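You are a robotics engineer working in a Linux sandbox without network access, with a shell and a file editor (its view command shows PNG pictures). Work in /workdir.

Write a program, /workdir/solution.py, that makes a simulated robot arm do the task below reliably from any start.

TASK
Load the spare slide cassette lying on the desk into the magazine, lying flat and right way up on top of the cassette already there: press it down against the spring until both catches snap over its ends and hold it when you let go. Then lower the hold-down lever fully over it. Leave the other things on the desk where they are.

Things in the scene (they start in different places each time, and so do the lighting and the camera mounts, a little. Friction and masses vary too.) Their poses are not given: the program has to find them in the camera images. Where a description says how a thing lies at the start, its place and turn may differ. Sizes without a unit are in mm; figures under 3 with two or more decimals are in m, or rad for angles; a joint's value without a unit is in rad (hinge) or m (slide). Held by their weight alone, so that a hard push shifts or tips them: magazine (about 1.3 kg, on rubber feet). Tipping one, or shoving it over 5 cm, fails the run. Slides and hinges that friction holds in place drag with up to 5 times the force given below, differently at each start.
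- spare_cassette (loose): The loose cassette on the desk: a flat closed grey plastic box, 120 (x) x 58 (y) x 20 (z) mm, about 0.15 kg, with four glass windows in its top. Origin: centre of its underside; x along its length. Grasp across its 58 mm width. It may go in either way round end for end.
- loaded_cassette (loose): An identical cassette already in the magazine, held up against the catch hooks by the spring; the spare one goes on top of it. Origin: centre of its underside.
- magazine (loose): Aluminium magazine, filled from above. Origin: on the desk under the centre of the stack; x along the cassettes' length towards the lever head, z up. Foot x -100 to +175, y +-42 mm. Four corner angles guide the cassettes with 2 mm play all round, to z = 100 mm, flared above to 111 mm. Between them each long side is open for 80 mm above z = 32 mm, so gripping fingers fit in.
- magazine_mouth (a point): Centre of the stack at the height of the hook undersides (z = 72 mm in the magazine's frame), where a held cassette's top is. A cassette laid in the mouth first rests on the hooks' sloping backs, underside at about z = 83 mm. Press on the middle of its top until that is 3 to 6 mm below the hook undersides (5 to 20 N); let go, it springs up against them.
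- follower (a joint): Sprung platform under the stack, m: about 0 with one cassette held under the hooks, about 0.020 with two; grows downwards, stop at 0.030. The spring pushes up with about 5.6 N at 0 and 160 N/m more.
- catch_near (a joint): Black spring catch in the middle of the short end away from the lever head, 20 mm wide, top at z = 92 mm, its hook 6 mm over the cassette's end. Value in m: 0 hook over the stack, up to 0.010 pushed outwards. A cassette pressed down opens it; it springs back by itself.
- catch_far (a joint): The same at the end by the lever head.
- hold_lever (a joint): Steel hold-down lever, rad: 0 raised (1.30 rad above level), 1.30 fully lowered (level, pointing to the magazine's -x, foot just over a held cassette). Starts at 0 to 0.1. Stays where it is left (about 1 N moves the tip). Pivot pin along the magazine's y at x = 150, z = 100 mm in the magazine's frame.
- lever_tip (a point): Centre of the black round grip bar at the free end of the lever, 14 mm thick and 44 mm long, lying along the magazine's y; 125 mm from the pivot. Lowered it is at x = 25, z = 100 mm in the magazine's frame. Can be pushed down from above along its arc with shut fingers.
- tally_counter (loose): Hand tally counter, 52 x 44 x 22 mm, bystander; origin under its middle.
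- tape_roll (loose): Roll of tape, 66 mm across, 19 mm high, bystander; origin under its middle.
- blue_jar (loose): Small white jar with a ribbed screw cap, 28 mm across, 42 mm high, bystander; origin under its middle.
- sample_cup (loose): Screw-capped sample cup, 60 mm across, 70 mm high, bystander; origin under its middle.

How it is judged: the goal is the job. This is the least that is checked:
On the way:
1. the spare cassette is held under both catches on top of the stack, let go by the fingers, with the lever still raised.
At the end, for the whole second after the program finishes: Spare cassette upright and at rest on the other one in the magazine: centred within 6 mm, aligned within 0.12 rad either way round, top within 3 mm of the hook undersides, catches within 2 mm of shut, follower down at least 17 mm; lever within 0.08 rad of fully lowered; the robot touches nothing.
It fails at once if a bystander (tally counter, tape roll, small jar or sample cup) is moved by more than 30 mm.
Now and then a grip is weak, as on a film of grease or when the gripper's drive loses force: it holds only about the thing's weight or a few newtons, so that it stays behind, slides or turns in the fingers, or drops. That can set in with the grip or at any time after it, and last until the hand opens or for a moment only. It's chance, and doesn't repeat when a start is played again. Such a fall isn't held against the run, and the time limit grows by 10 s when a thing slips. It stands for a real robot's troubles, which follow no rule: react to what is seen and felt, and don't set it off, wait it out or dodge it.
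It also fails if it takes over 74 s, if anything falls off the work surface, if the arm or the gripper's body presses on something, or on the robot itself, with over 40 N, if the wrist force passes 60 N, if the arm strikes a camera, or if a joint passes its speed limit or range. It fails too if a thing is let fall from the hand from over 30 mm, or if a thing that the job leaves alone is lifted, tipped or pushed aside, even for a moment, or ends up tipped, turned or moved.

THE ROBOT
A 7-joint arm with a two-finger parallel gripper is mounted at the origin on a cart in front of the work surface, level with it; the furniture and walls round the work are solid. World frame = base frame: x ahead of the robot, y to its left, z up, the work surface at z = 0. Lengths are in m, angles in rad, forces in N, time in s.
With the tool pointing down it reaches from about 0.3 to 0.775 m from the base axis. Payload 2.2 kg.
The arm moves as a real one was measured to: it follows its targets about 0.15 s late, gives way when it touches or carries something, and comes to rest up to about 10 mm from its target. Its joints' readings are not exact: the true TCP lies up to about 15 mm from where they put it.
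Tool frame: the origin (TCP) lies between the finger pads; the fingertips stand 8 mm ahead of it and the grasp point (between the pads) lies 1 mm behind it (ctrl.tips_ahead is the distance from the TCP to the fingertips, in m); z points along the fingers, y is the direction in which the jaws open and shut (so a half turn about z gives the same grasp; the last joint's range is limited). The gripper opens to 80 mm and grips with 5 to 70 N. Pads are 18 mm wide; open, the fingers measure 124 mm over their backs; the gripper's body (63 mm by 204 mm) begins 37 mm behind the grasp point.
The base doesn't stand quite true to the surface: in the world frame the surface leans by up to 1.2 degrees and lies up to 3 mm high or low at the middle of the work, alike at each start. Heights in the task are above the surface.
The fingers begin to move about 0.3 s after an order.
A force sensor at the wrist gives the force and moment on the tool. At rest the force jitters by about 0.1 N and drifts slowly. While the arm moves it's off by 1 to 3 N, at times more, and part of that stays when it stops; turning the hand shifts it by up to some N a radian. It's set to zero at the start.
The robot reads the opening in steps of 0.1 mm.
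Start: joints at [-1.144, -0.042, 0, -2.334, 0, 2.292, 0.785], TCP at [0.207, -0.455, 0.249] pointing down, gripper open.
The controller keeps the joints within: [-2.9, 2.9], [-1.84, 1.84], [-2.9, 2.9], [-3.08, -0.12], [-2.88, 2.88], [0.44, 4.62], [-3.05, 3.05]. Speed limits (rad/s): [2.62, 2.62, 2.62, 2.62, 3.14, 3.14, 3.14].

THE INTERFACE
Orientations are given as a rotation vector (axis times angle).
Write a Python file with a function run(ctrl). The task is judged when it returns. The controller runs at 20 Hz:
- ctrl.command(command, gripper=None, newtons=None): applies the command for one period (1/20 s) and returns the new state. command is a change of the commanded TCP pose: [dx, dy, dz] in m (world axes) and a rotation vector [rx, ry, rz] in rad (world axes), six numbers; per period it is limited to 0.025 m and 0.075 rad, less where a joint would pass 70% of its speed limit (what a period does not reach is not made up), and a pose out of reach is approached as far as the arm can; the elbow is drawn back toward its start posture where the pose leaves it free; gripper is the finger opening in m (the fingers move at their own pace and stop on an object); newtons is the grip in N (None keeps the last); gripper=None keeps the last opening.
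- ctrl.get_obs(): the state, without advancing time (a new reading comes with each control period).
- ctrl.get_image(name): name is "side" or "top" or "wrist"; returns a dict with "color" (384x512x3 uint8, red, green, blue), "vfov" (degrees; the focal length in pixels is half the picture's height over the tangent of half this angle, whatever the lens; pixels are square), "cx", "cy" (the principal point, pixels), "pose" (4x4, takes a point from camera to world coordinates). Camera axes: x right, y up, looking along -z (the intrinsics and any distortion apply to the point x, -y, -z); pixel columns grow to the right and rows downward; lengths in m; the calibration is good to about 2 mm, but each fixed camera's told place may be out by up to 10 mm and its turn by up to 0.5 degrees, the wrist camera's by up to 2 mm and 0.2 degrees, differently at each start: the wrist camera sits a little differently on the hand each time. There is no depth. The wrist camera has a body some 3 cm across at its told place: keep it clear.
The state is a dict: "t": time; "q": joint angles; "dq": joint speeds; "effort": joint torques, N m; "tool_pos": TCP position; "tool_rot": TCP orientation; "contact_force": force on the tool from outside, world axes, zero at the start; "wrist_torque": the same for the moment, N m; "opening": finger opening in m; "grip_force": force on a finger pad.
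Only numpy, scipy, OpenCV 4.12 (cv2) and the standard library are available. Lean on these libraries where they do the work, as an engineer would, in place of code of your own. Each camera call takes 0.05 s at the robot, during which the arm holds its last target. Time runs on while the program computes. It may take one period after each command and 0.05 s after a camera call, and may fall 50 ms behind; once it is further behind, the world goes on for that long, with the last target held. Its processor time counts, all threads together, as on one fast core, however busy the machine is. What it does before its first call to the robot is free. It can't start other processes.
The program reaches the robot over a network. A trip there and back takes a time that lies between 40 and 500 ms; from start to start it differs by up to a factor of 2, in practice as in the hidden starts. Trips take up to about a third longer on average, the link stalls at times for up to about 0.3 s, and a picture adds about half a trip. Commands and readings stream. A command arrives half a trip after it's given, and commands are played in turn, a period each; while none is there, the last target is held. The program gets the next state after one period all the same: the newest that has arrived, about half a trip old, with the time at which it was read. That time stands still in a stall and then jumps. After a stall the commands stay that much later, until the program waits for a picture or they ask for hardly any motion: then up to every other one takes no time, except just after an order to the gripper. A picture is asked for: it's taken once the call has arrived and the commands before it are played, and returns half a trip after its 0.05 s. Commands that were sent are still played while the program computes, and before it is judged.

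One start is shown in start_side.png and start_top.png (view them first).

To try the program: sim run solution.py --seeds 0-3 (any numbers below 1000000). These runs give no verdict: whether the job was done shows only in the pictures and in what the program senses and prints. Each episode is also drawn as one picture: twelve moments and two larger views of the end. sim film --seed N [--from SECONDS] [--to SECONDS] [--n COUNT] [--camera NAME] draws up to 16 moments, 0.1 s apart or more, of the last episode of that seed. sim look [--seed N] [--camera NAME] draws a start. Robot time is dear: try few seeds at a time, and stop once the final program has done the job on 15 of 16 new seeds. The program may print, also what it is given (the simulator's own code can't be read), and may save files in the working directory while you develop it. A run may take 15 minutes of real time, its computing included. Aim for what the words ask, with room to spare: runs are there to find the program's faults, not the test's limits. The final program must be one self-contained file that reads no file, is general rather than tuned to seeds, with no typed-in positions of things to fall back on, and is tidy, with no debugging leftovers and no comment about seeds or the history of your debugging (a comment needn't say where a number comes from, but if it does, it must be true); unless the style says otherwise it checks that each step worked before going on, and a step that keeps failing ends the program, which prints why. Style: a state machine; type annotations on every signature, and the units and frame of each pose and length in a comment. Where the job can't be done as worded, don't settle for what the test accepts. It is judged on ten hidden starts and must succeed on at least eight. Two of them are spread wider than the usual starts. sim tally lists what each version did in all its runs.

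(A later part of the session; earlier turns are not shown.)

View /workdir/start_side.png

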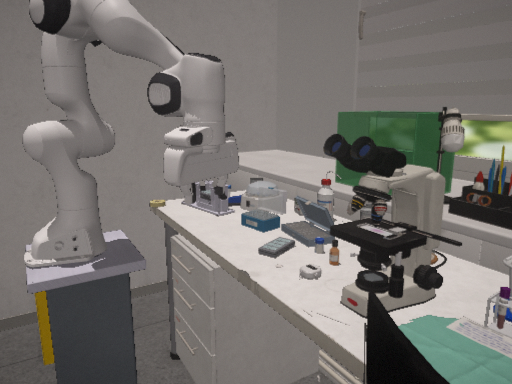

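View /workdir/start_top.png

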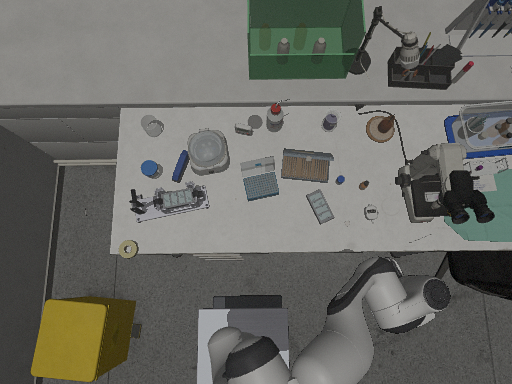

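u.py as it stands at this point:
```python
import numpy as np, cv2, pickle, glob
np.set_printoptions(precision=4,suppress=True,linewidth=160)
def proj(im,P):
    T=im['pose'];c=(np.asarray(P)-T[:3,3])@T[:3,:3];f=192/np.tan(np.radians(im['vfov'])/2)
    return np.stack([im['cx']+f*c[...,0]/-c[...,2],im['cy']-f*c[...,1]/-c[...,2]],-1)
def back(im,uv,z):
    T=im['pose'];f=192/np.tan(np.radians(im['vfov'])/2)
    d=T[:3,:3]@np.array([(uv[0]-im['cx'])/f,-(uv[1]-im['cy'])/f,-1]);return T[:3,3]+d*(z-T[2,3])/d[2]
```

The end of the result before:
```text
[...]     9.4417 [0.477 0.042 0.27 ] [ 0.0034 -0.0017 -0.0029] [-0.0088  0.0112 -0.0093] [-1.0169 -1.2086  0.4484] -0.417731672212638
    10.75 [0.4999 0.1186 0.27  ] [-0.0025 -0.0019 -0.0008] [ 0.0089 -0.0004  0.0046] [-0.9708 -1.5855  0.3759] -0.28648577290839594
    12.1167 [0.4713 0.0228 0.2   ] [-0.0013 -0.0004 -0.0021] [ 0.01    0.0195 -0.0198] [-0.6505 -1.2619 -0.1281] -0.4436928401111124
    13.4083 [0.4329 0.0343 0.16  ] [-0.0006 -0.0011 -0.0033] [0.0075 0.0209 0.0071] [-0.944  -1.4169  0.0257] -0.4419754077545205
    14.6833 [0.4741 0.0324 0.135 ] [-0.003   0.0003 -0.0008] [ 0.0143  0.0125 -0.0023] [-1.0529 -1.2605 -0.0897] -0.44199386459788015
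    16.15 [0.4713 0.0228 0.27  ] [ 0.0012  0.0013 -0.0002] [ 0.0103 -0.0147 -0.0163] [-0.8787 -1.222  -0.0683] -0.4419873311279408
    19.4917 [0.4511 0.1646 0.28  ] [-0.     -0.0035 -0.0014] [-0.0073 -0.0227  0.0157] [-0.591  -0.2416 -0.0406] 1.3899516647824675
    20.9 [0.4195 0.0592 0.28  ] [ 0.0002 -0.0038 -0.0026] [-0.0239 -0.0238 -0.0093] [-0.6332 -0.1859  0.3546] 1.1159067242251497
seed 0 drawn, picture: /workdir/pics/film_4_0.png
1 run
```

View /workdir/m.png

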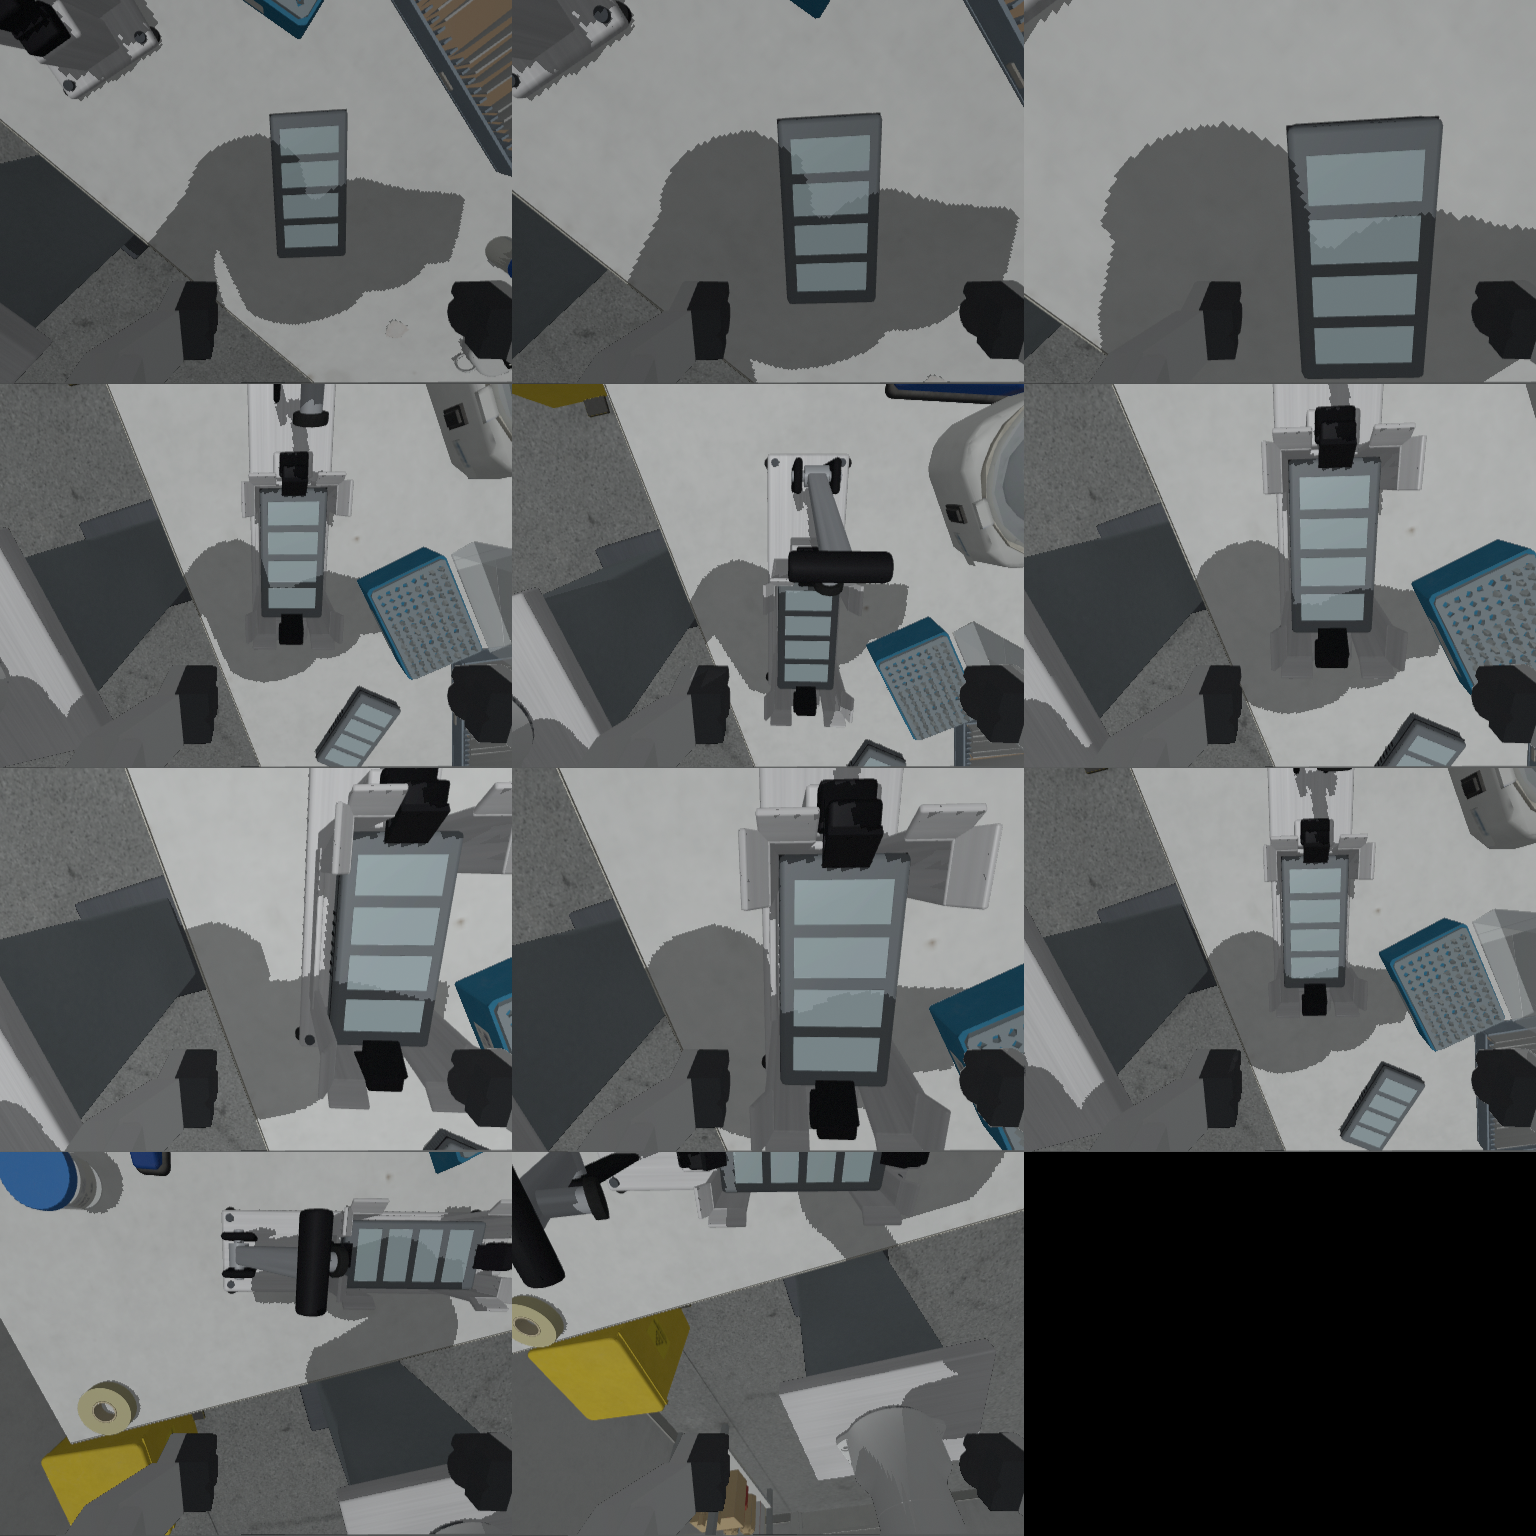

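```bash
cd /workdir; cat > m1.py <<'E'
from u import *
ims,log=pickle.load(open('d/ex0.pkl','rb'))
out=[]
for k,z,c,a in [(2,.02,(.4917,-.2228),.8),(1,.02,(.4917,-.2228),.8),(7,.072,(.477,.042),1.28),(5,.072,(.477,.042),1.28)]:
    u,v=np.meshgrid(np.arange(.1,-.1,-.0002),np.arange(.045,-.045,-.0002),indexing='ij')
    P=np.stack([c[0]+u*np.cos(a)-v*np.sin(a),c[1]+u*np.sin(a)+v*np.cos(a),z+0*u],-1)
    out.append(cv2.remap(ims[k]['color'],proj(ims[k],P).astype('f4'),None,cv2.INTER_CUBIC)[...,::-1])
cv2.imwrite('m.png',cv2.convertScaleAbs(np.hstack(out),alpha=1.5))
cv2.imwrite('m2.png',cv2.convertScaleAbs(cv2.resize(np.vstack([np.hstack([ims[k]['color'][:250,150:450,::-1] for k in (3,4)]),np.hstack([ims[9]['color'][:250,200:500,::-1],ims[10]['color'][:250,:300,::-1]])]),None,fx=3,fy=3,interpolation=cv2.INTER_CUBIC),alpha=1.5))
E
python3 m1.py
```

View /workdir/m.png

View /workdir/m2.png

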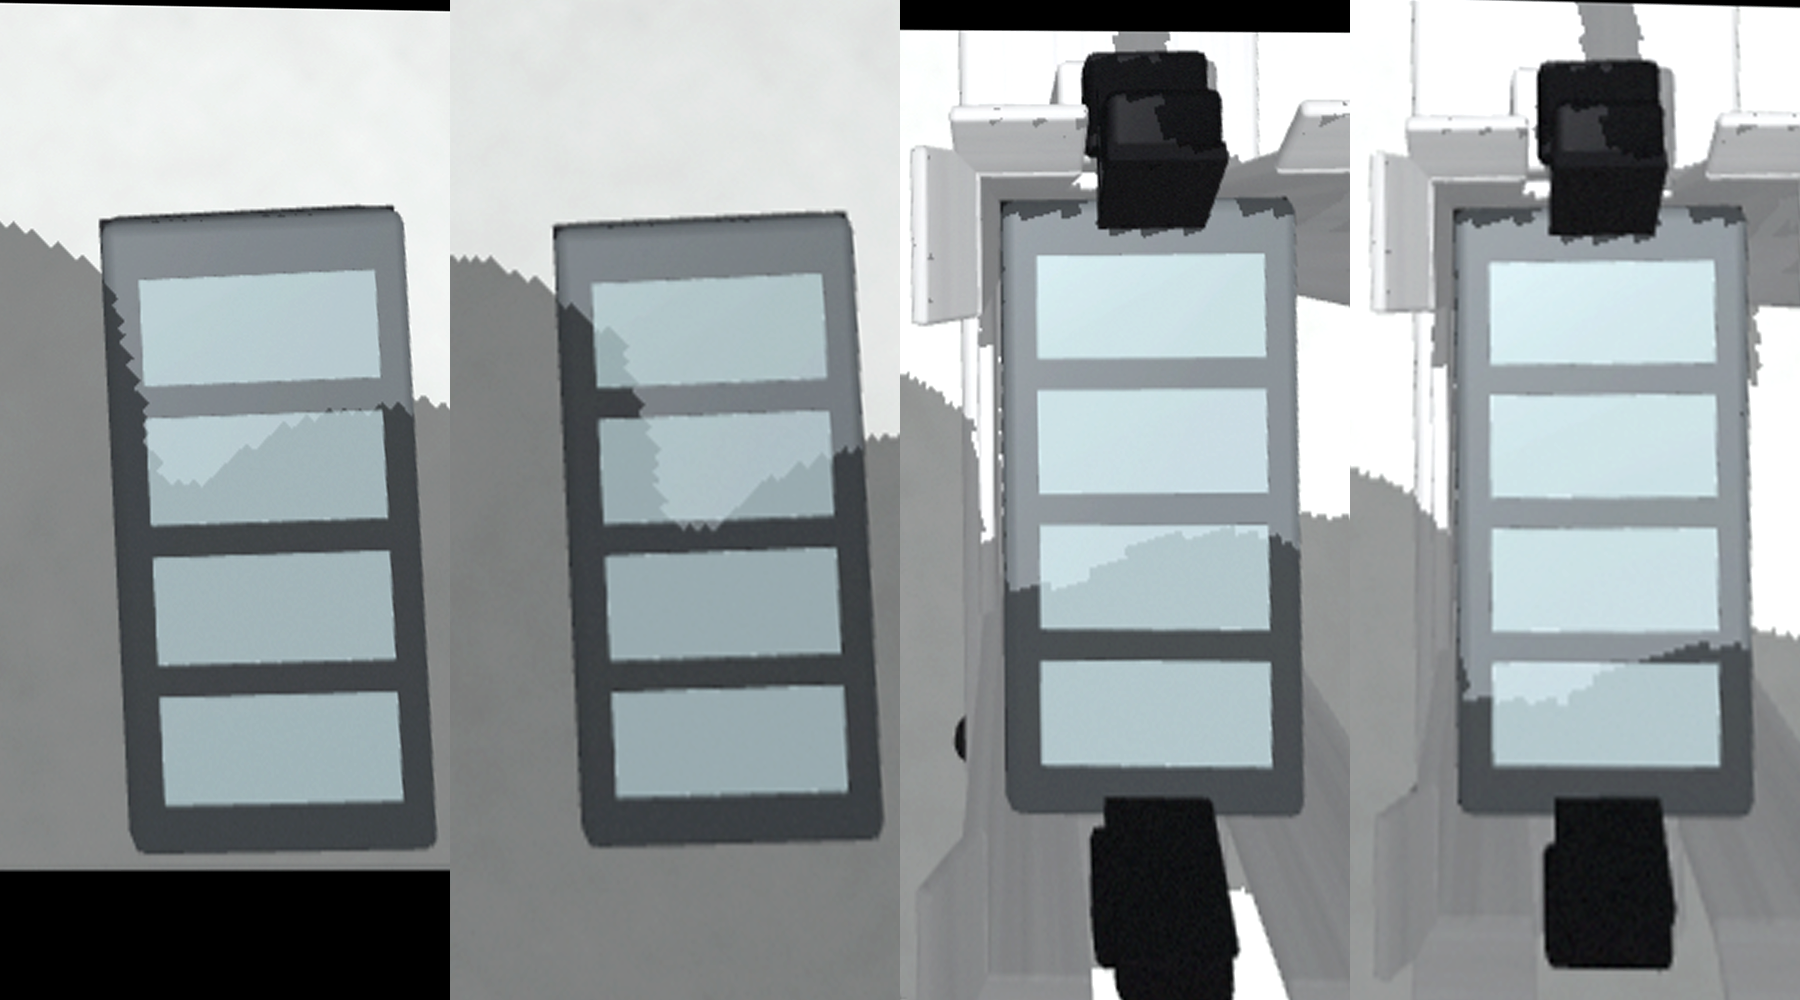

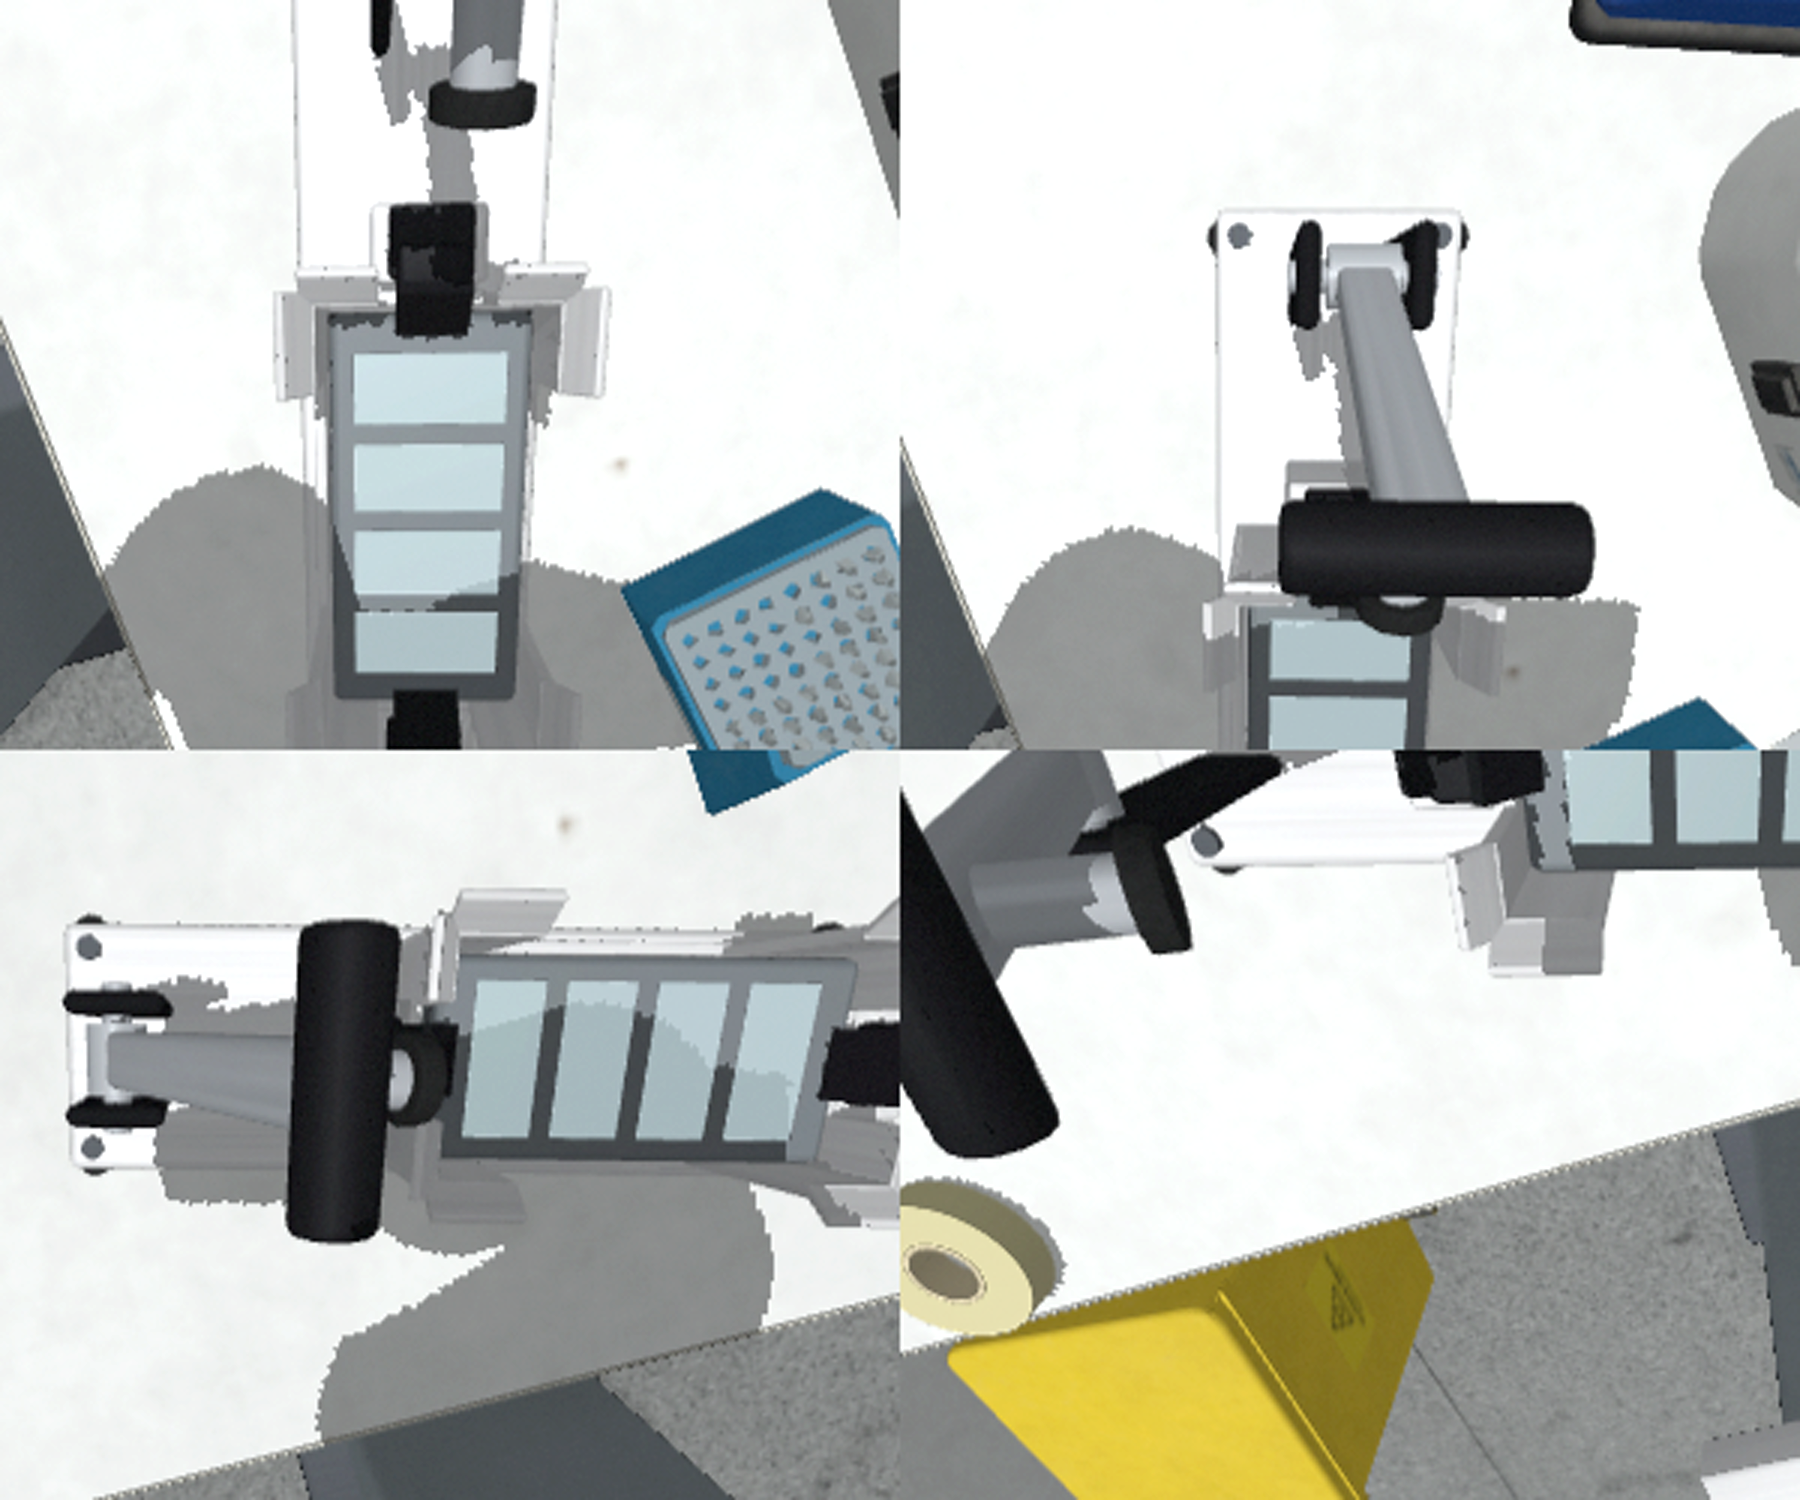

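```bash
cd /workdir; mkdir -p looks; for s in $(seq 0 47); do f=$(sim look --seed $s --camera top | awk '{print $2}'); cp $f looks/top_$s.png; done; python3 -c "
import cv2,numpy as np
for k in (0,1):
  im=[cv2.imread(f'looks/top_{i}.png') for i in range(24*k,24*k+24)]
  im=[cv2.putText(cv2.resize(i[130:270,100:410],None,fx=1.6,fy=1.6,interpolation=cv2.INTER_CUBIC),str(n+24*k),(5,20),0,.7,(0,0,255),2) for n,i in enumerate(im)]
  cv2.imwrite(f'm{k}.png',np.vstack([np.hstack(im[i:i+4]) for i in range(0,24,4)]))"
```

View /workdir/m0.png

View /workdir/m1.png

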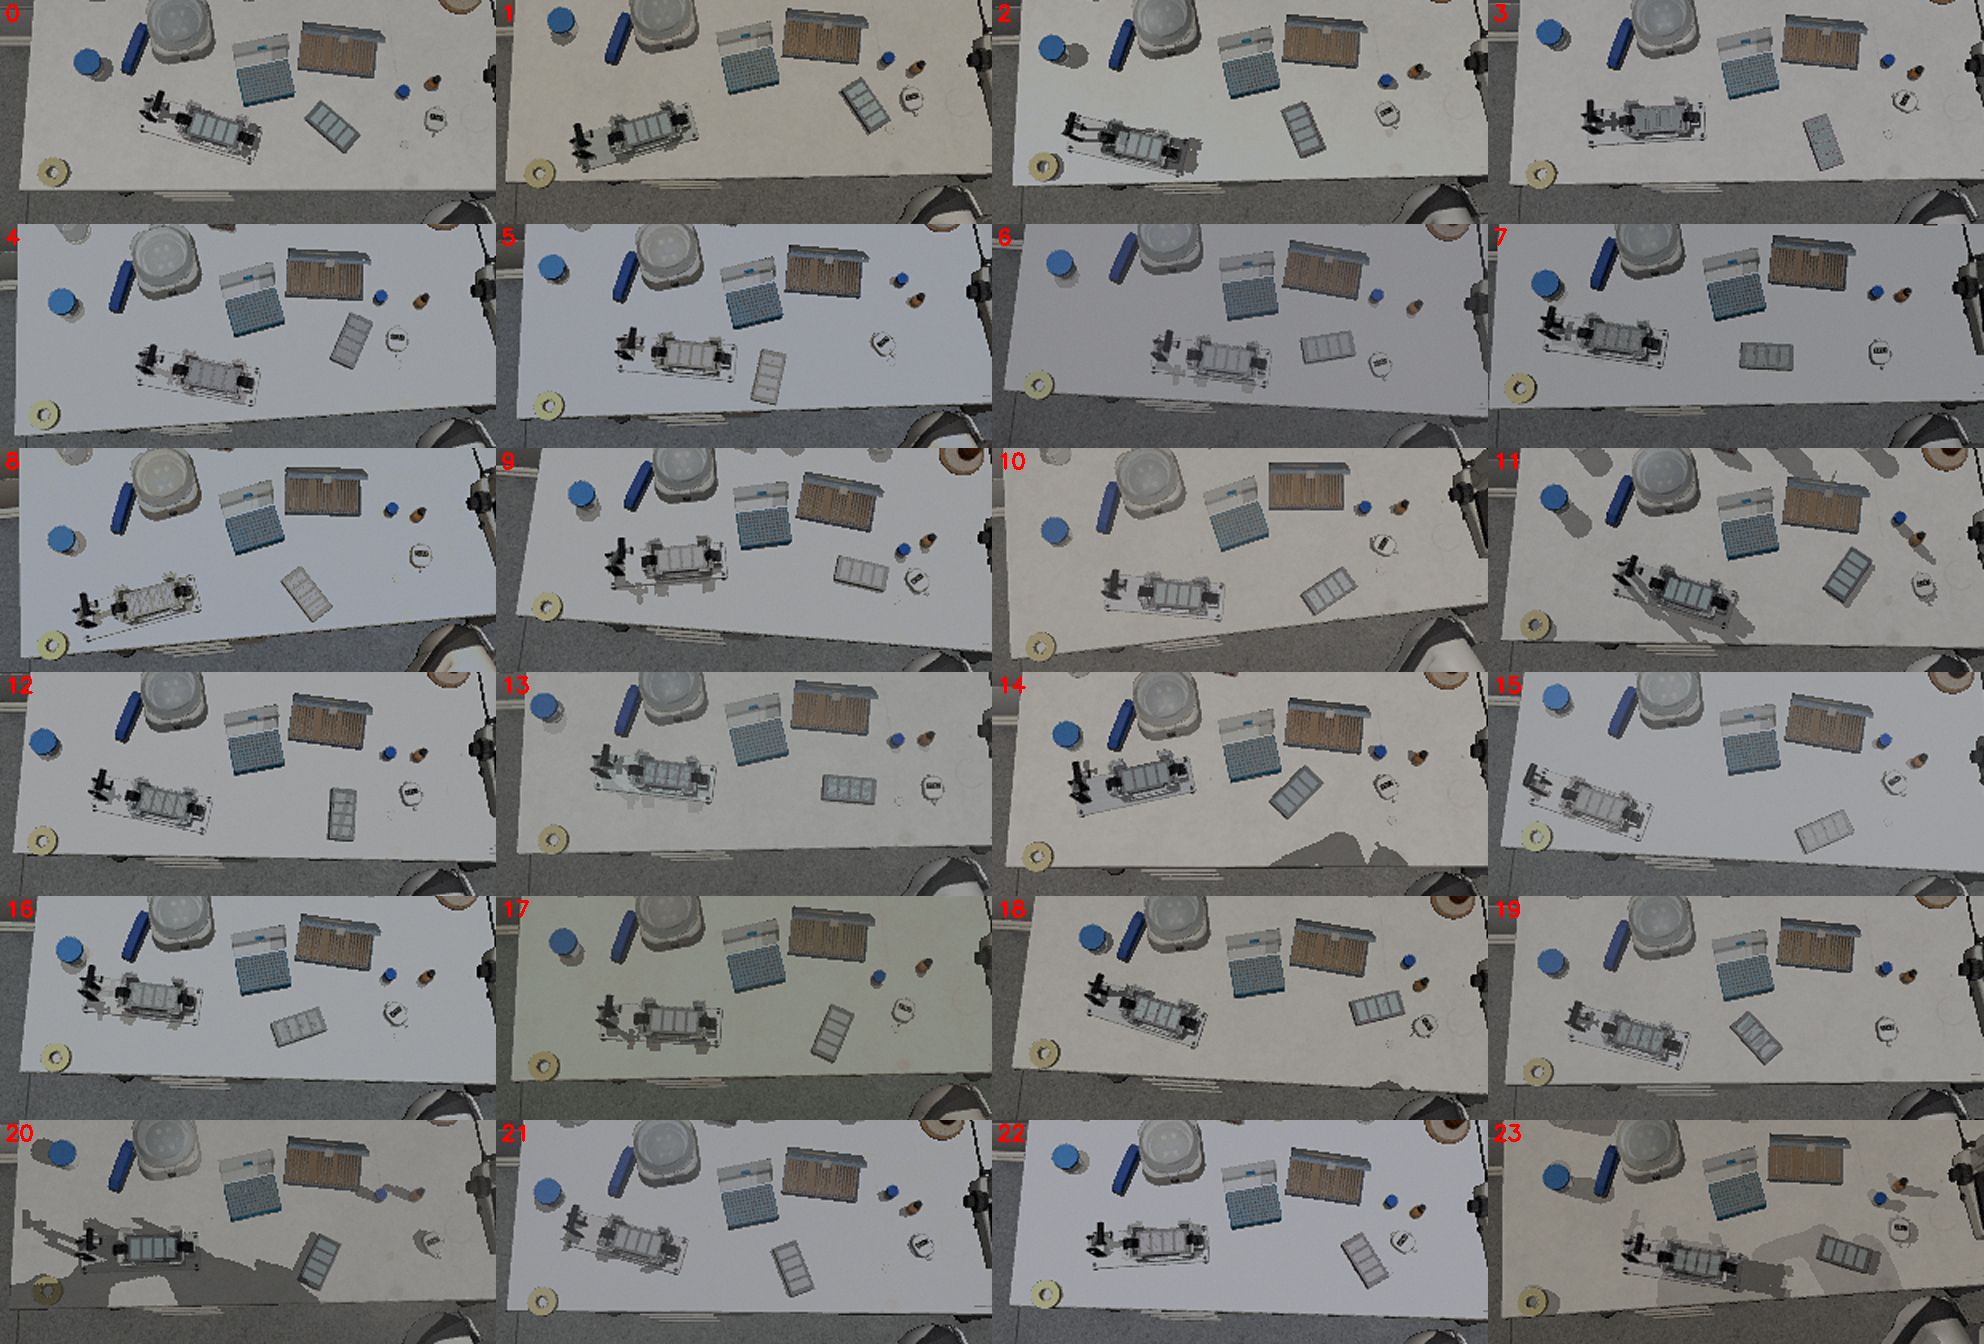

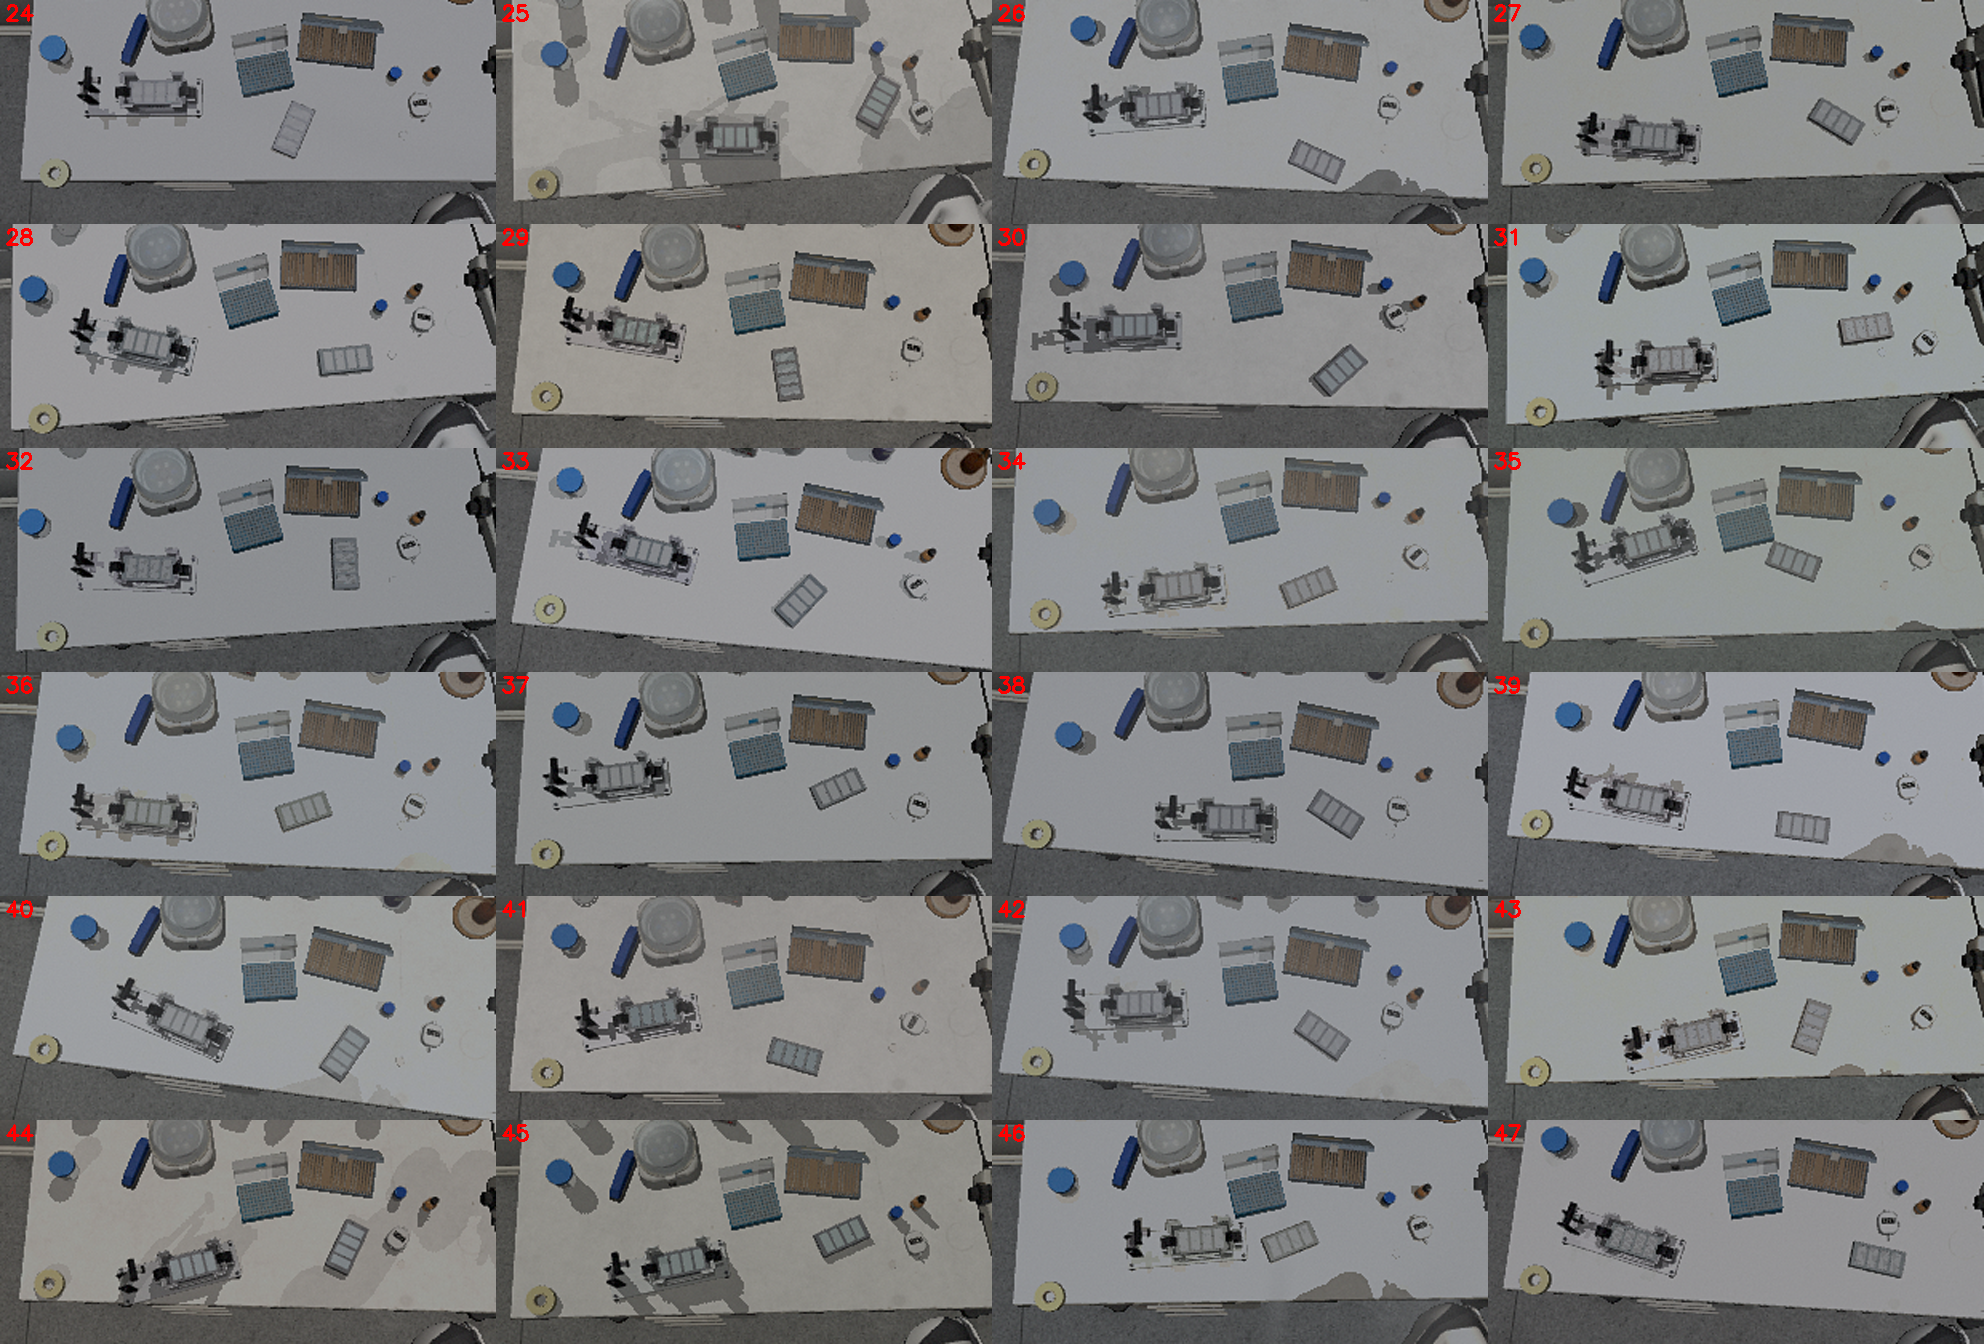

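```bash
cd /workdir; cat > m2.py <<'E'
from u import *
from scipy.optimize import least_squares
ims,log=pickle.load(open('d/ex0.pkl','rb'))
def tri(obs):
    r=least_squares(lambda p:np.concatenate([proj(ims[k],p)-uv for k,uv in obs]),[.5,0,.1]);return r.x,np.abs(r.fun).max()
c=np.array([.477,.042,0]);a=1.28;Rm=np.array([[np.cos(a),np.sin(a),0],[-np.sin(a),np.cos(a),0],[0,0,1]])
for n,o in dict(bar=[(4,(150+(1437-900)/3,548/3)),(9,(200+343/3,(1080-750)/3))],
 foot=[(3,(150+483/3,113/3)),(9,(200+432/3,(1077-750)/3)),(10,((1160-900)/3,(888-750)/3))],
 win=[(3,(293,555-384)),(4,(808-512,635-384)),(7,(840-512,985-768)),(9,(413,1256-1152))],
 tipbox=[(3,(358,579-384)),(5,(1412-1024,582-384)),(7,(930-512,1009-768))],
 tipbox2=[(3,(432,556-384)),(8,(1453-1024,926-768)),(4,(941-512,629-384))]).items():
    p,e=tri(o);print(n,Rm@(p-c),e)
for i in range(95,135):
    p,r,o=log[i];print(round(o['t'],3),p,(o['tool_pos']-p)*1e3,o['contact_force'])
E
python3 m2.py; python3 -c "
from u import *
im=[pickle.load(open(f,'rb'))['side'] for f in sorted(glob.glob('d/start*'))]
cv2.imwrite('m.png',np.vstack([cv2.resize(i['color'][160:300,150:400,::-1],None,fx=5,fy=5,interpolation=cv2.INTER_CUBIC) for i in im]))
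print(proj(im[0],[[.59,-.47,0],[.59,-.47,.05],[.56,-.05,0],[.56,-.05,.05]])*5-[750,800])"
```

View /workdir/m.png

```text
bar [ 0.1093 -0.0023  0.2279] 0.9871862187794136
foot [ 0.0887 -0.0022  0.1962] 2.231003955971623
win [-0.0028 -0.0068  0.0726] 2.2966319833620332
tipbox [-0.0484 -0.0902  0.0022] 0.9312705999759601
tipbox2 [-0.0151 -0.1603  0.0297] 5.285684414539219
4.95 [ 0.4917 -0.2228  0.12  ] [-0.8522  2.0775 -1.8518] [-1.0453 -0.6767 -0.2166]
5.0 [ 0.4917 -0.2228  0.12  ] [-0.8981  1.9941 -1.8839] [-1.0211 -0.9291  0.0428]
5.225 [ 0.4917 -0.2228  0.1185] [-1.0808  1.7336 -0.5617] [-1.0587 -0.969  -0.0725]
5.267 [ 0.4917 -0.2228  0.1143] [-1.0894  1.7292  3.6927] [-1.0294 -1.0531 -0.0824]
5.317 [ 0.4917 -0.2228  0.1076] [-1.0751  1.7557 10.3229] [-1.1819 -0.9731 -0.1976]
5.367 [ 0.4917 -0.2228  0.0993] [-1.0888  1.745  18.664 ] [-0.9419 -0.8869  0.046 ]
5.425 [ 0.4917 -0.2228  0.09  ] [-1.1612  1.6771 27.8792] [-1.0906 -0.9329  0.117 ]
5.467 [ 0.4917 -0.2228  0.0807] [-1.4708  1.7158 36.6108] [-1.1914 -1.0739  0.9131]
5.525 [ 0.4917 -0.2228  0.0724] [-2.2986  2.0005 42.2269] [-1.0189 -1.2968  2.2169]
5.575 [ 0.4917 -0.2228  0.0657] [-3.2549  2.4652 43.8534] [-1.5384 -0.9135  2.3554]
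5.625 [ 0.4917 -0.2228  0.0615] [-4.2896  3.0558 40.6518] [-1.8173 -0.5544  1.4043]
5.667 [ 0.4917 -0.2228  0.06  ] [-5.0757  3.5438 34.4438] [-0.2082 -0.5677  1.737 ]
5.725 [ 0.4917 -0.2228  0.06  ] [-6.0521  4.1514 22.6263] [ 0.1535 -2.1622  0.9664]
5.775 [ 0.4917 -0.2228  0.06  ] [-6.8972  4.6452 12.8686] [-1.1055 -1.983  -0.576 ]
5.825 [ 0.4917 -0.2228  0.06  ] [-7.3082  4.8647  4.8376] [-1.0504 -1.6186 -1.0964]
5.875 [ 0.4917 -0.2228  0.06  ] [-6.9818  4.7346 -0.5933] [-1.0484 -1.401  -1.0627]
5.917 [ 0.4917 -0.2228  0.06  ] [-6.2282  4.3869 -2.9486] [-0.8552 -1.1057 -1.0089]
5.967 [ 0.4917 -0.2228  0.06  ] [-5.0588  3.8082 -3.5329] [-0.3964 -1.0665 -0.2937]
6.025 [ 0.4917 -0.2228  0.06  ] [-3.4115  3.0523 -2.48  ] [-0.8602 -0.6175  0.5268]
6.067 [ 0.4917 -0.2228  0.06  ] [-2.2698  2.5809 -1.7293] [-0.8619 -0.5038  0.6049]
6.117 [ 0.4917 -0.2228  0.06  ] [-1.3886  2.2451 -1.1527] [-0.9357 -0.714   0.139 ]
6.175 [ 0.4917 -0.2228  0.06  ] [-1.0726  2.1317 -0.9545] [-0.9598 -0.8527  0.0826]
6.225 [ 0.4917 -0.2228  0.06  ] [-1.0839  2.1097 -0.9616] [-1.2961 -0.8671 -0.2925]
6.275 [ 0.4917 -0.2228  0.06  ] [-1.1137  2.0815 -0.9831] [-1.1695 -0.8069 -0.1376]
6.483 [ 0.4917 -0.2228  0.0612] [-1.2421  1.8953 -2.2334] [-1.1564 -0.7835 -0.0969]
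6.542 [ 0.4917 -0.2228  0.0647] [-1.2529  1.8736 -5.729 ] [-1.0609 -0.8008 -0.058 ]
6.583 [ 0.4917 -0.2228  0.0704] [ -1.2364   1.8911 -11.4624] [-1.0116 -0.7711 -0.0176]
6.633 [ 0.4917 -0.2228  0.0782] [ -1.248    1.9049 -19.322 ] [-1.1133 -0.6582 -0.0854]
6.683 [ 0.4917 -0.2228  0.088 ] [ -1.098    1.8198 -28.998 ] [-0.8049 -0.7719 -0.1508]
6.733 [ 0.4917 -0.2228  0.0995] [ -0.4432   1.5146 -39.8495] [-1.4543 -0.9256 -0.64  ]
6.792 [ 0.4917 -0.2228  0.1125] [  1.2126   0.7259 -50.2268] [-1.4106 -1.2253 -1.6292]
6.842 [ 0.4917 -0.2228  0.1266] [  3.3884  -0.3938 -59.8049] [-0.3567 -1.4161 -0.6368]
6.875 [ 0.4917 -0.2228  0.1416] [  4.8872  -1.233  -70.3834] [-0.3253 -1.2663 -0.2452]
6.942 [ 0.4917 -0.2228  0.1572] [  7.3675  -2.8414 -73.6225] [-0.9375 -0.5925 -0.917 ]
6.992 [ 0.4917 -0.2228  0.1728] [  8.8663  -3.9653 -77.054 ] [-0.3802 -1.425  -0.5955]
7.042 [ 0.4917 -0.2228  0.1884] [  9.9738  -5.0174 -78.0531] [-0.6451 -2.0375 -0.1921]
7.075 [ 0.4917 -0.2228  0.2034] [ 10.442   -5.5849 -82.5324] [-0.7047 -1.2636  0.6487]
7.142 [ 0.4917 -0.2228  0.2175] [ 10.5403  -6.2597 -74.7375] [-1.2389 -0.1855  2.1748]
7.183 [ 0.4917 -0.2228  0.2305] [ 10.198   -6.4622 -73.6556] [-1.6646 -0.1383  1.257 ]
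7.233 [ 0.4917 -0.2228  0.242 ] [  9.5765  -6.4412 -68.2634] [-1.1344  1.0033 -0.3453]
[[973.8697 518.7294]
 [977.6831 430.3801]
 [520.7776 323.7555]
 [520.1419 256.1741]]
```

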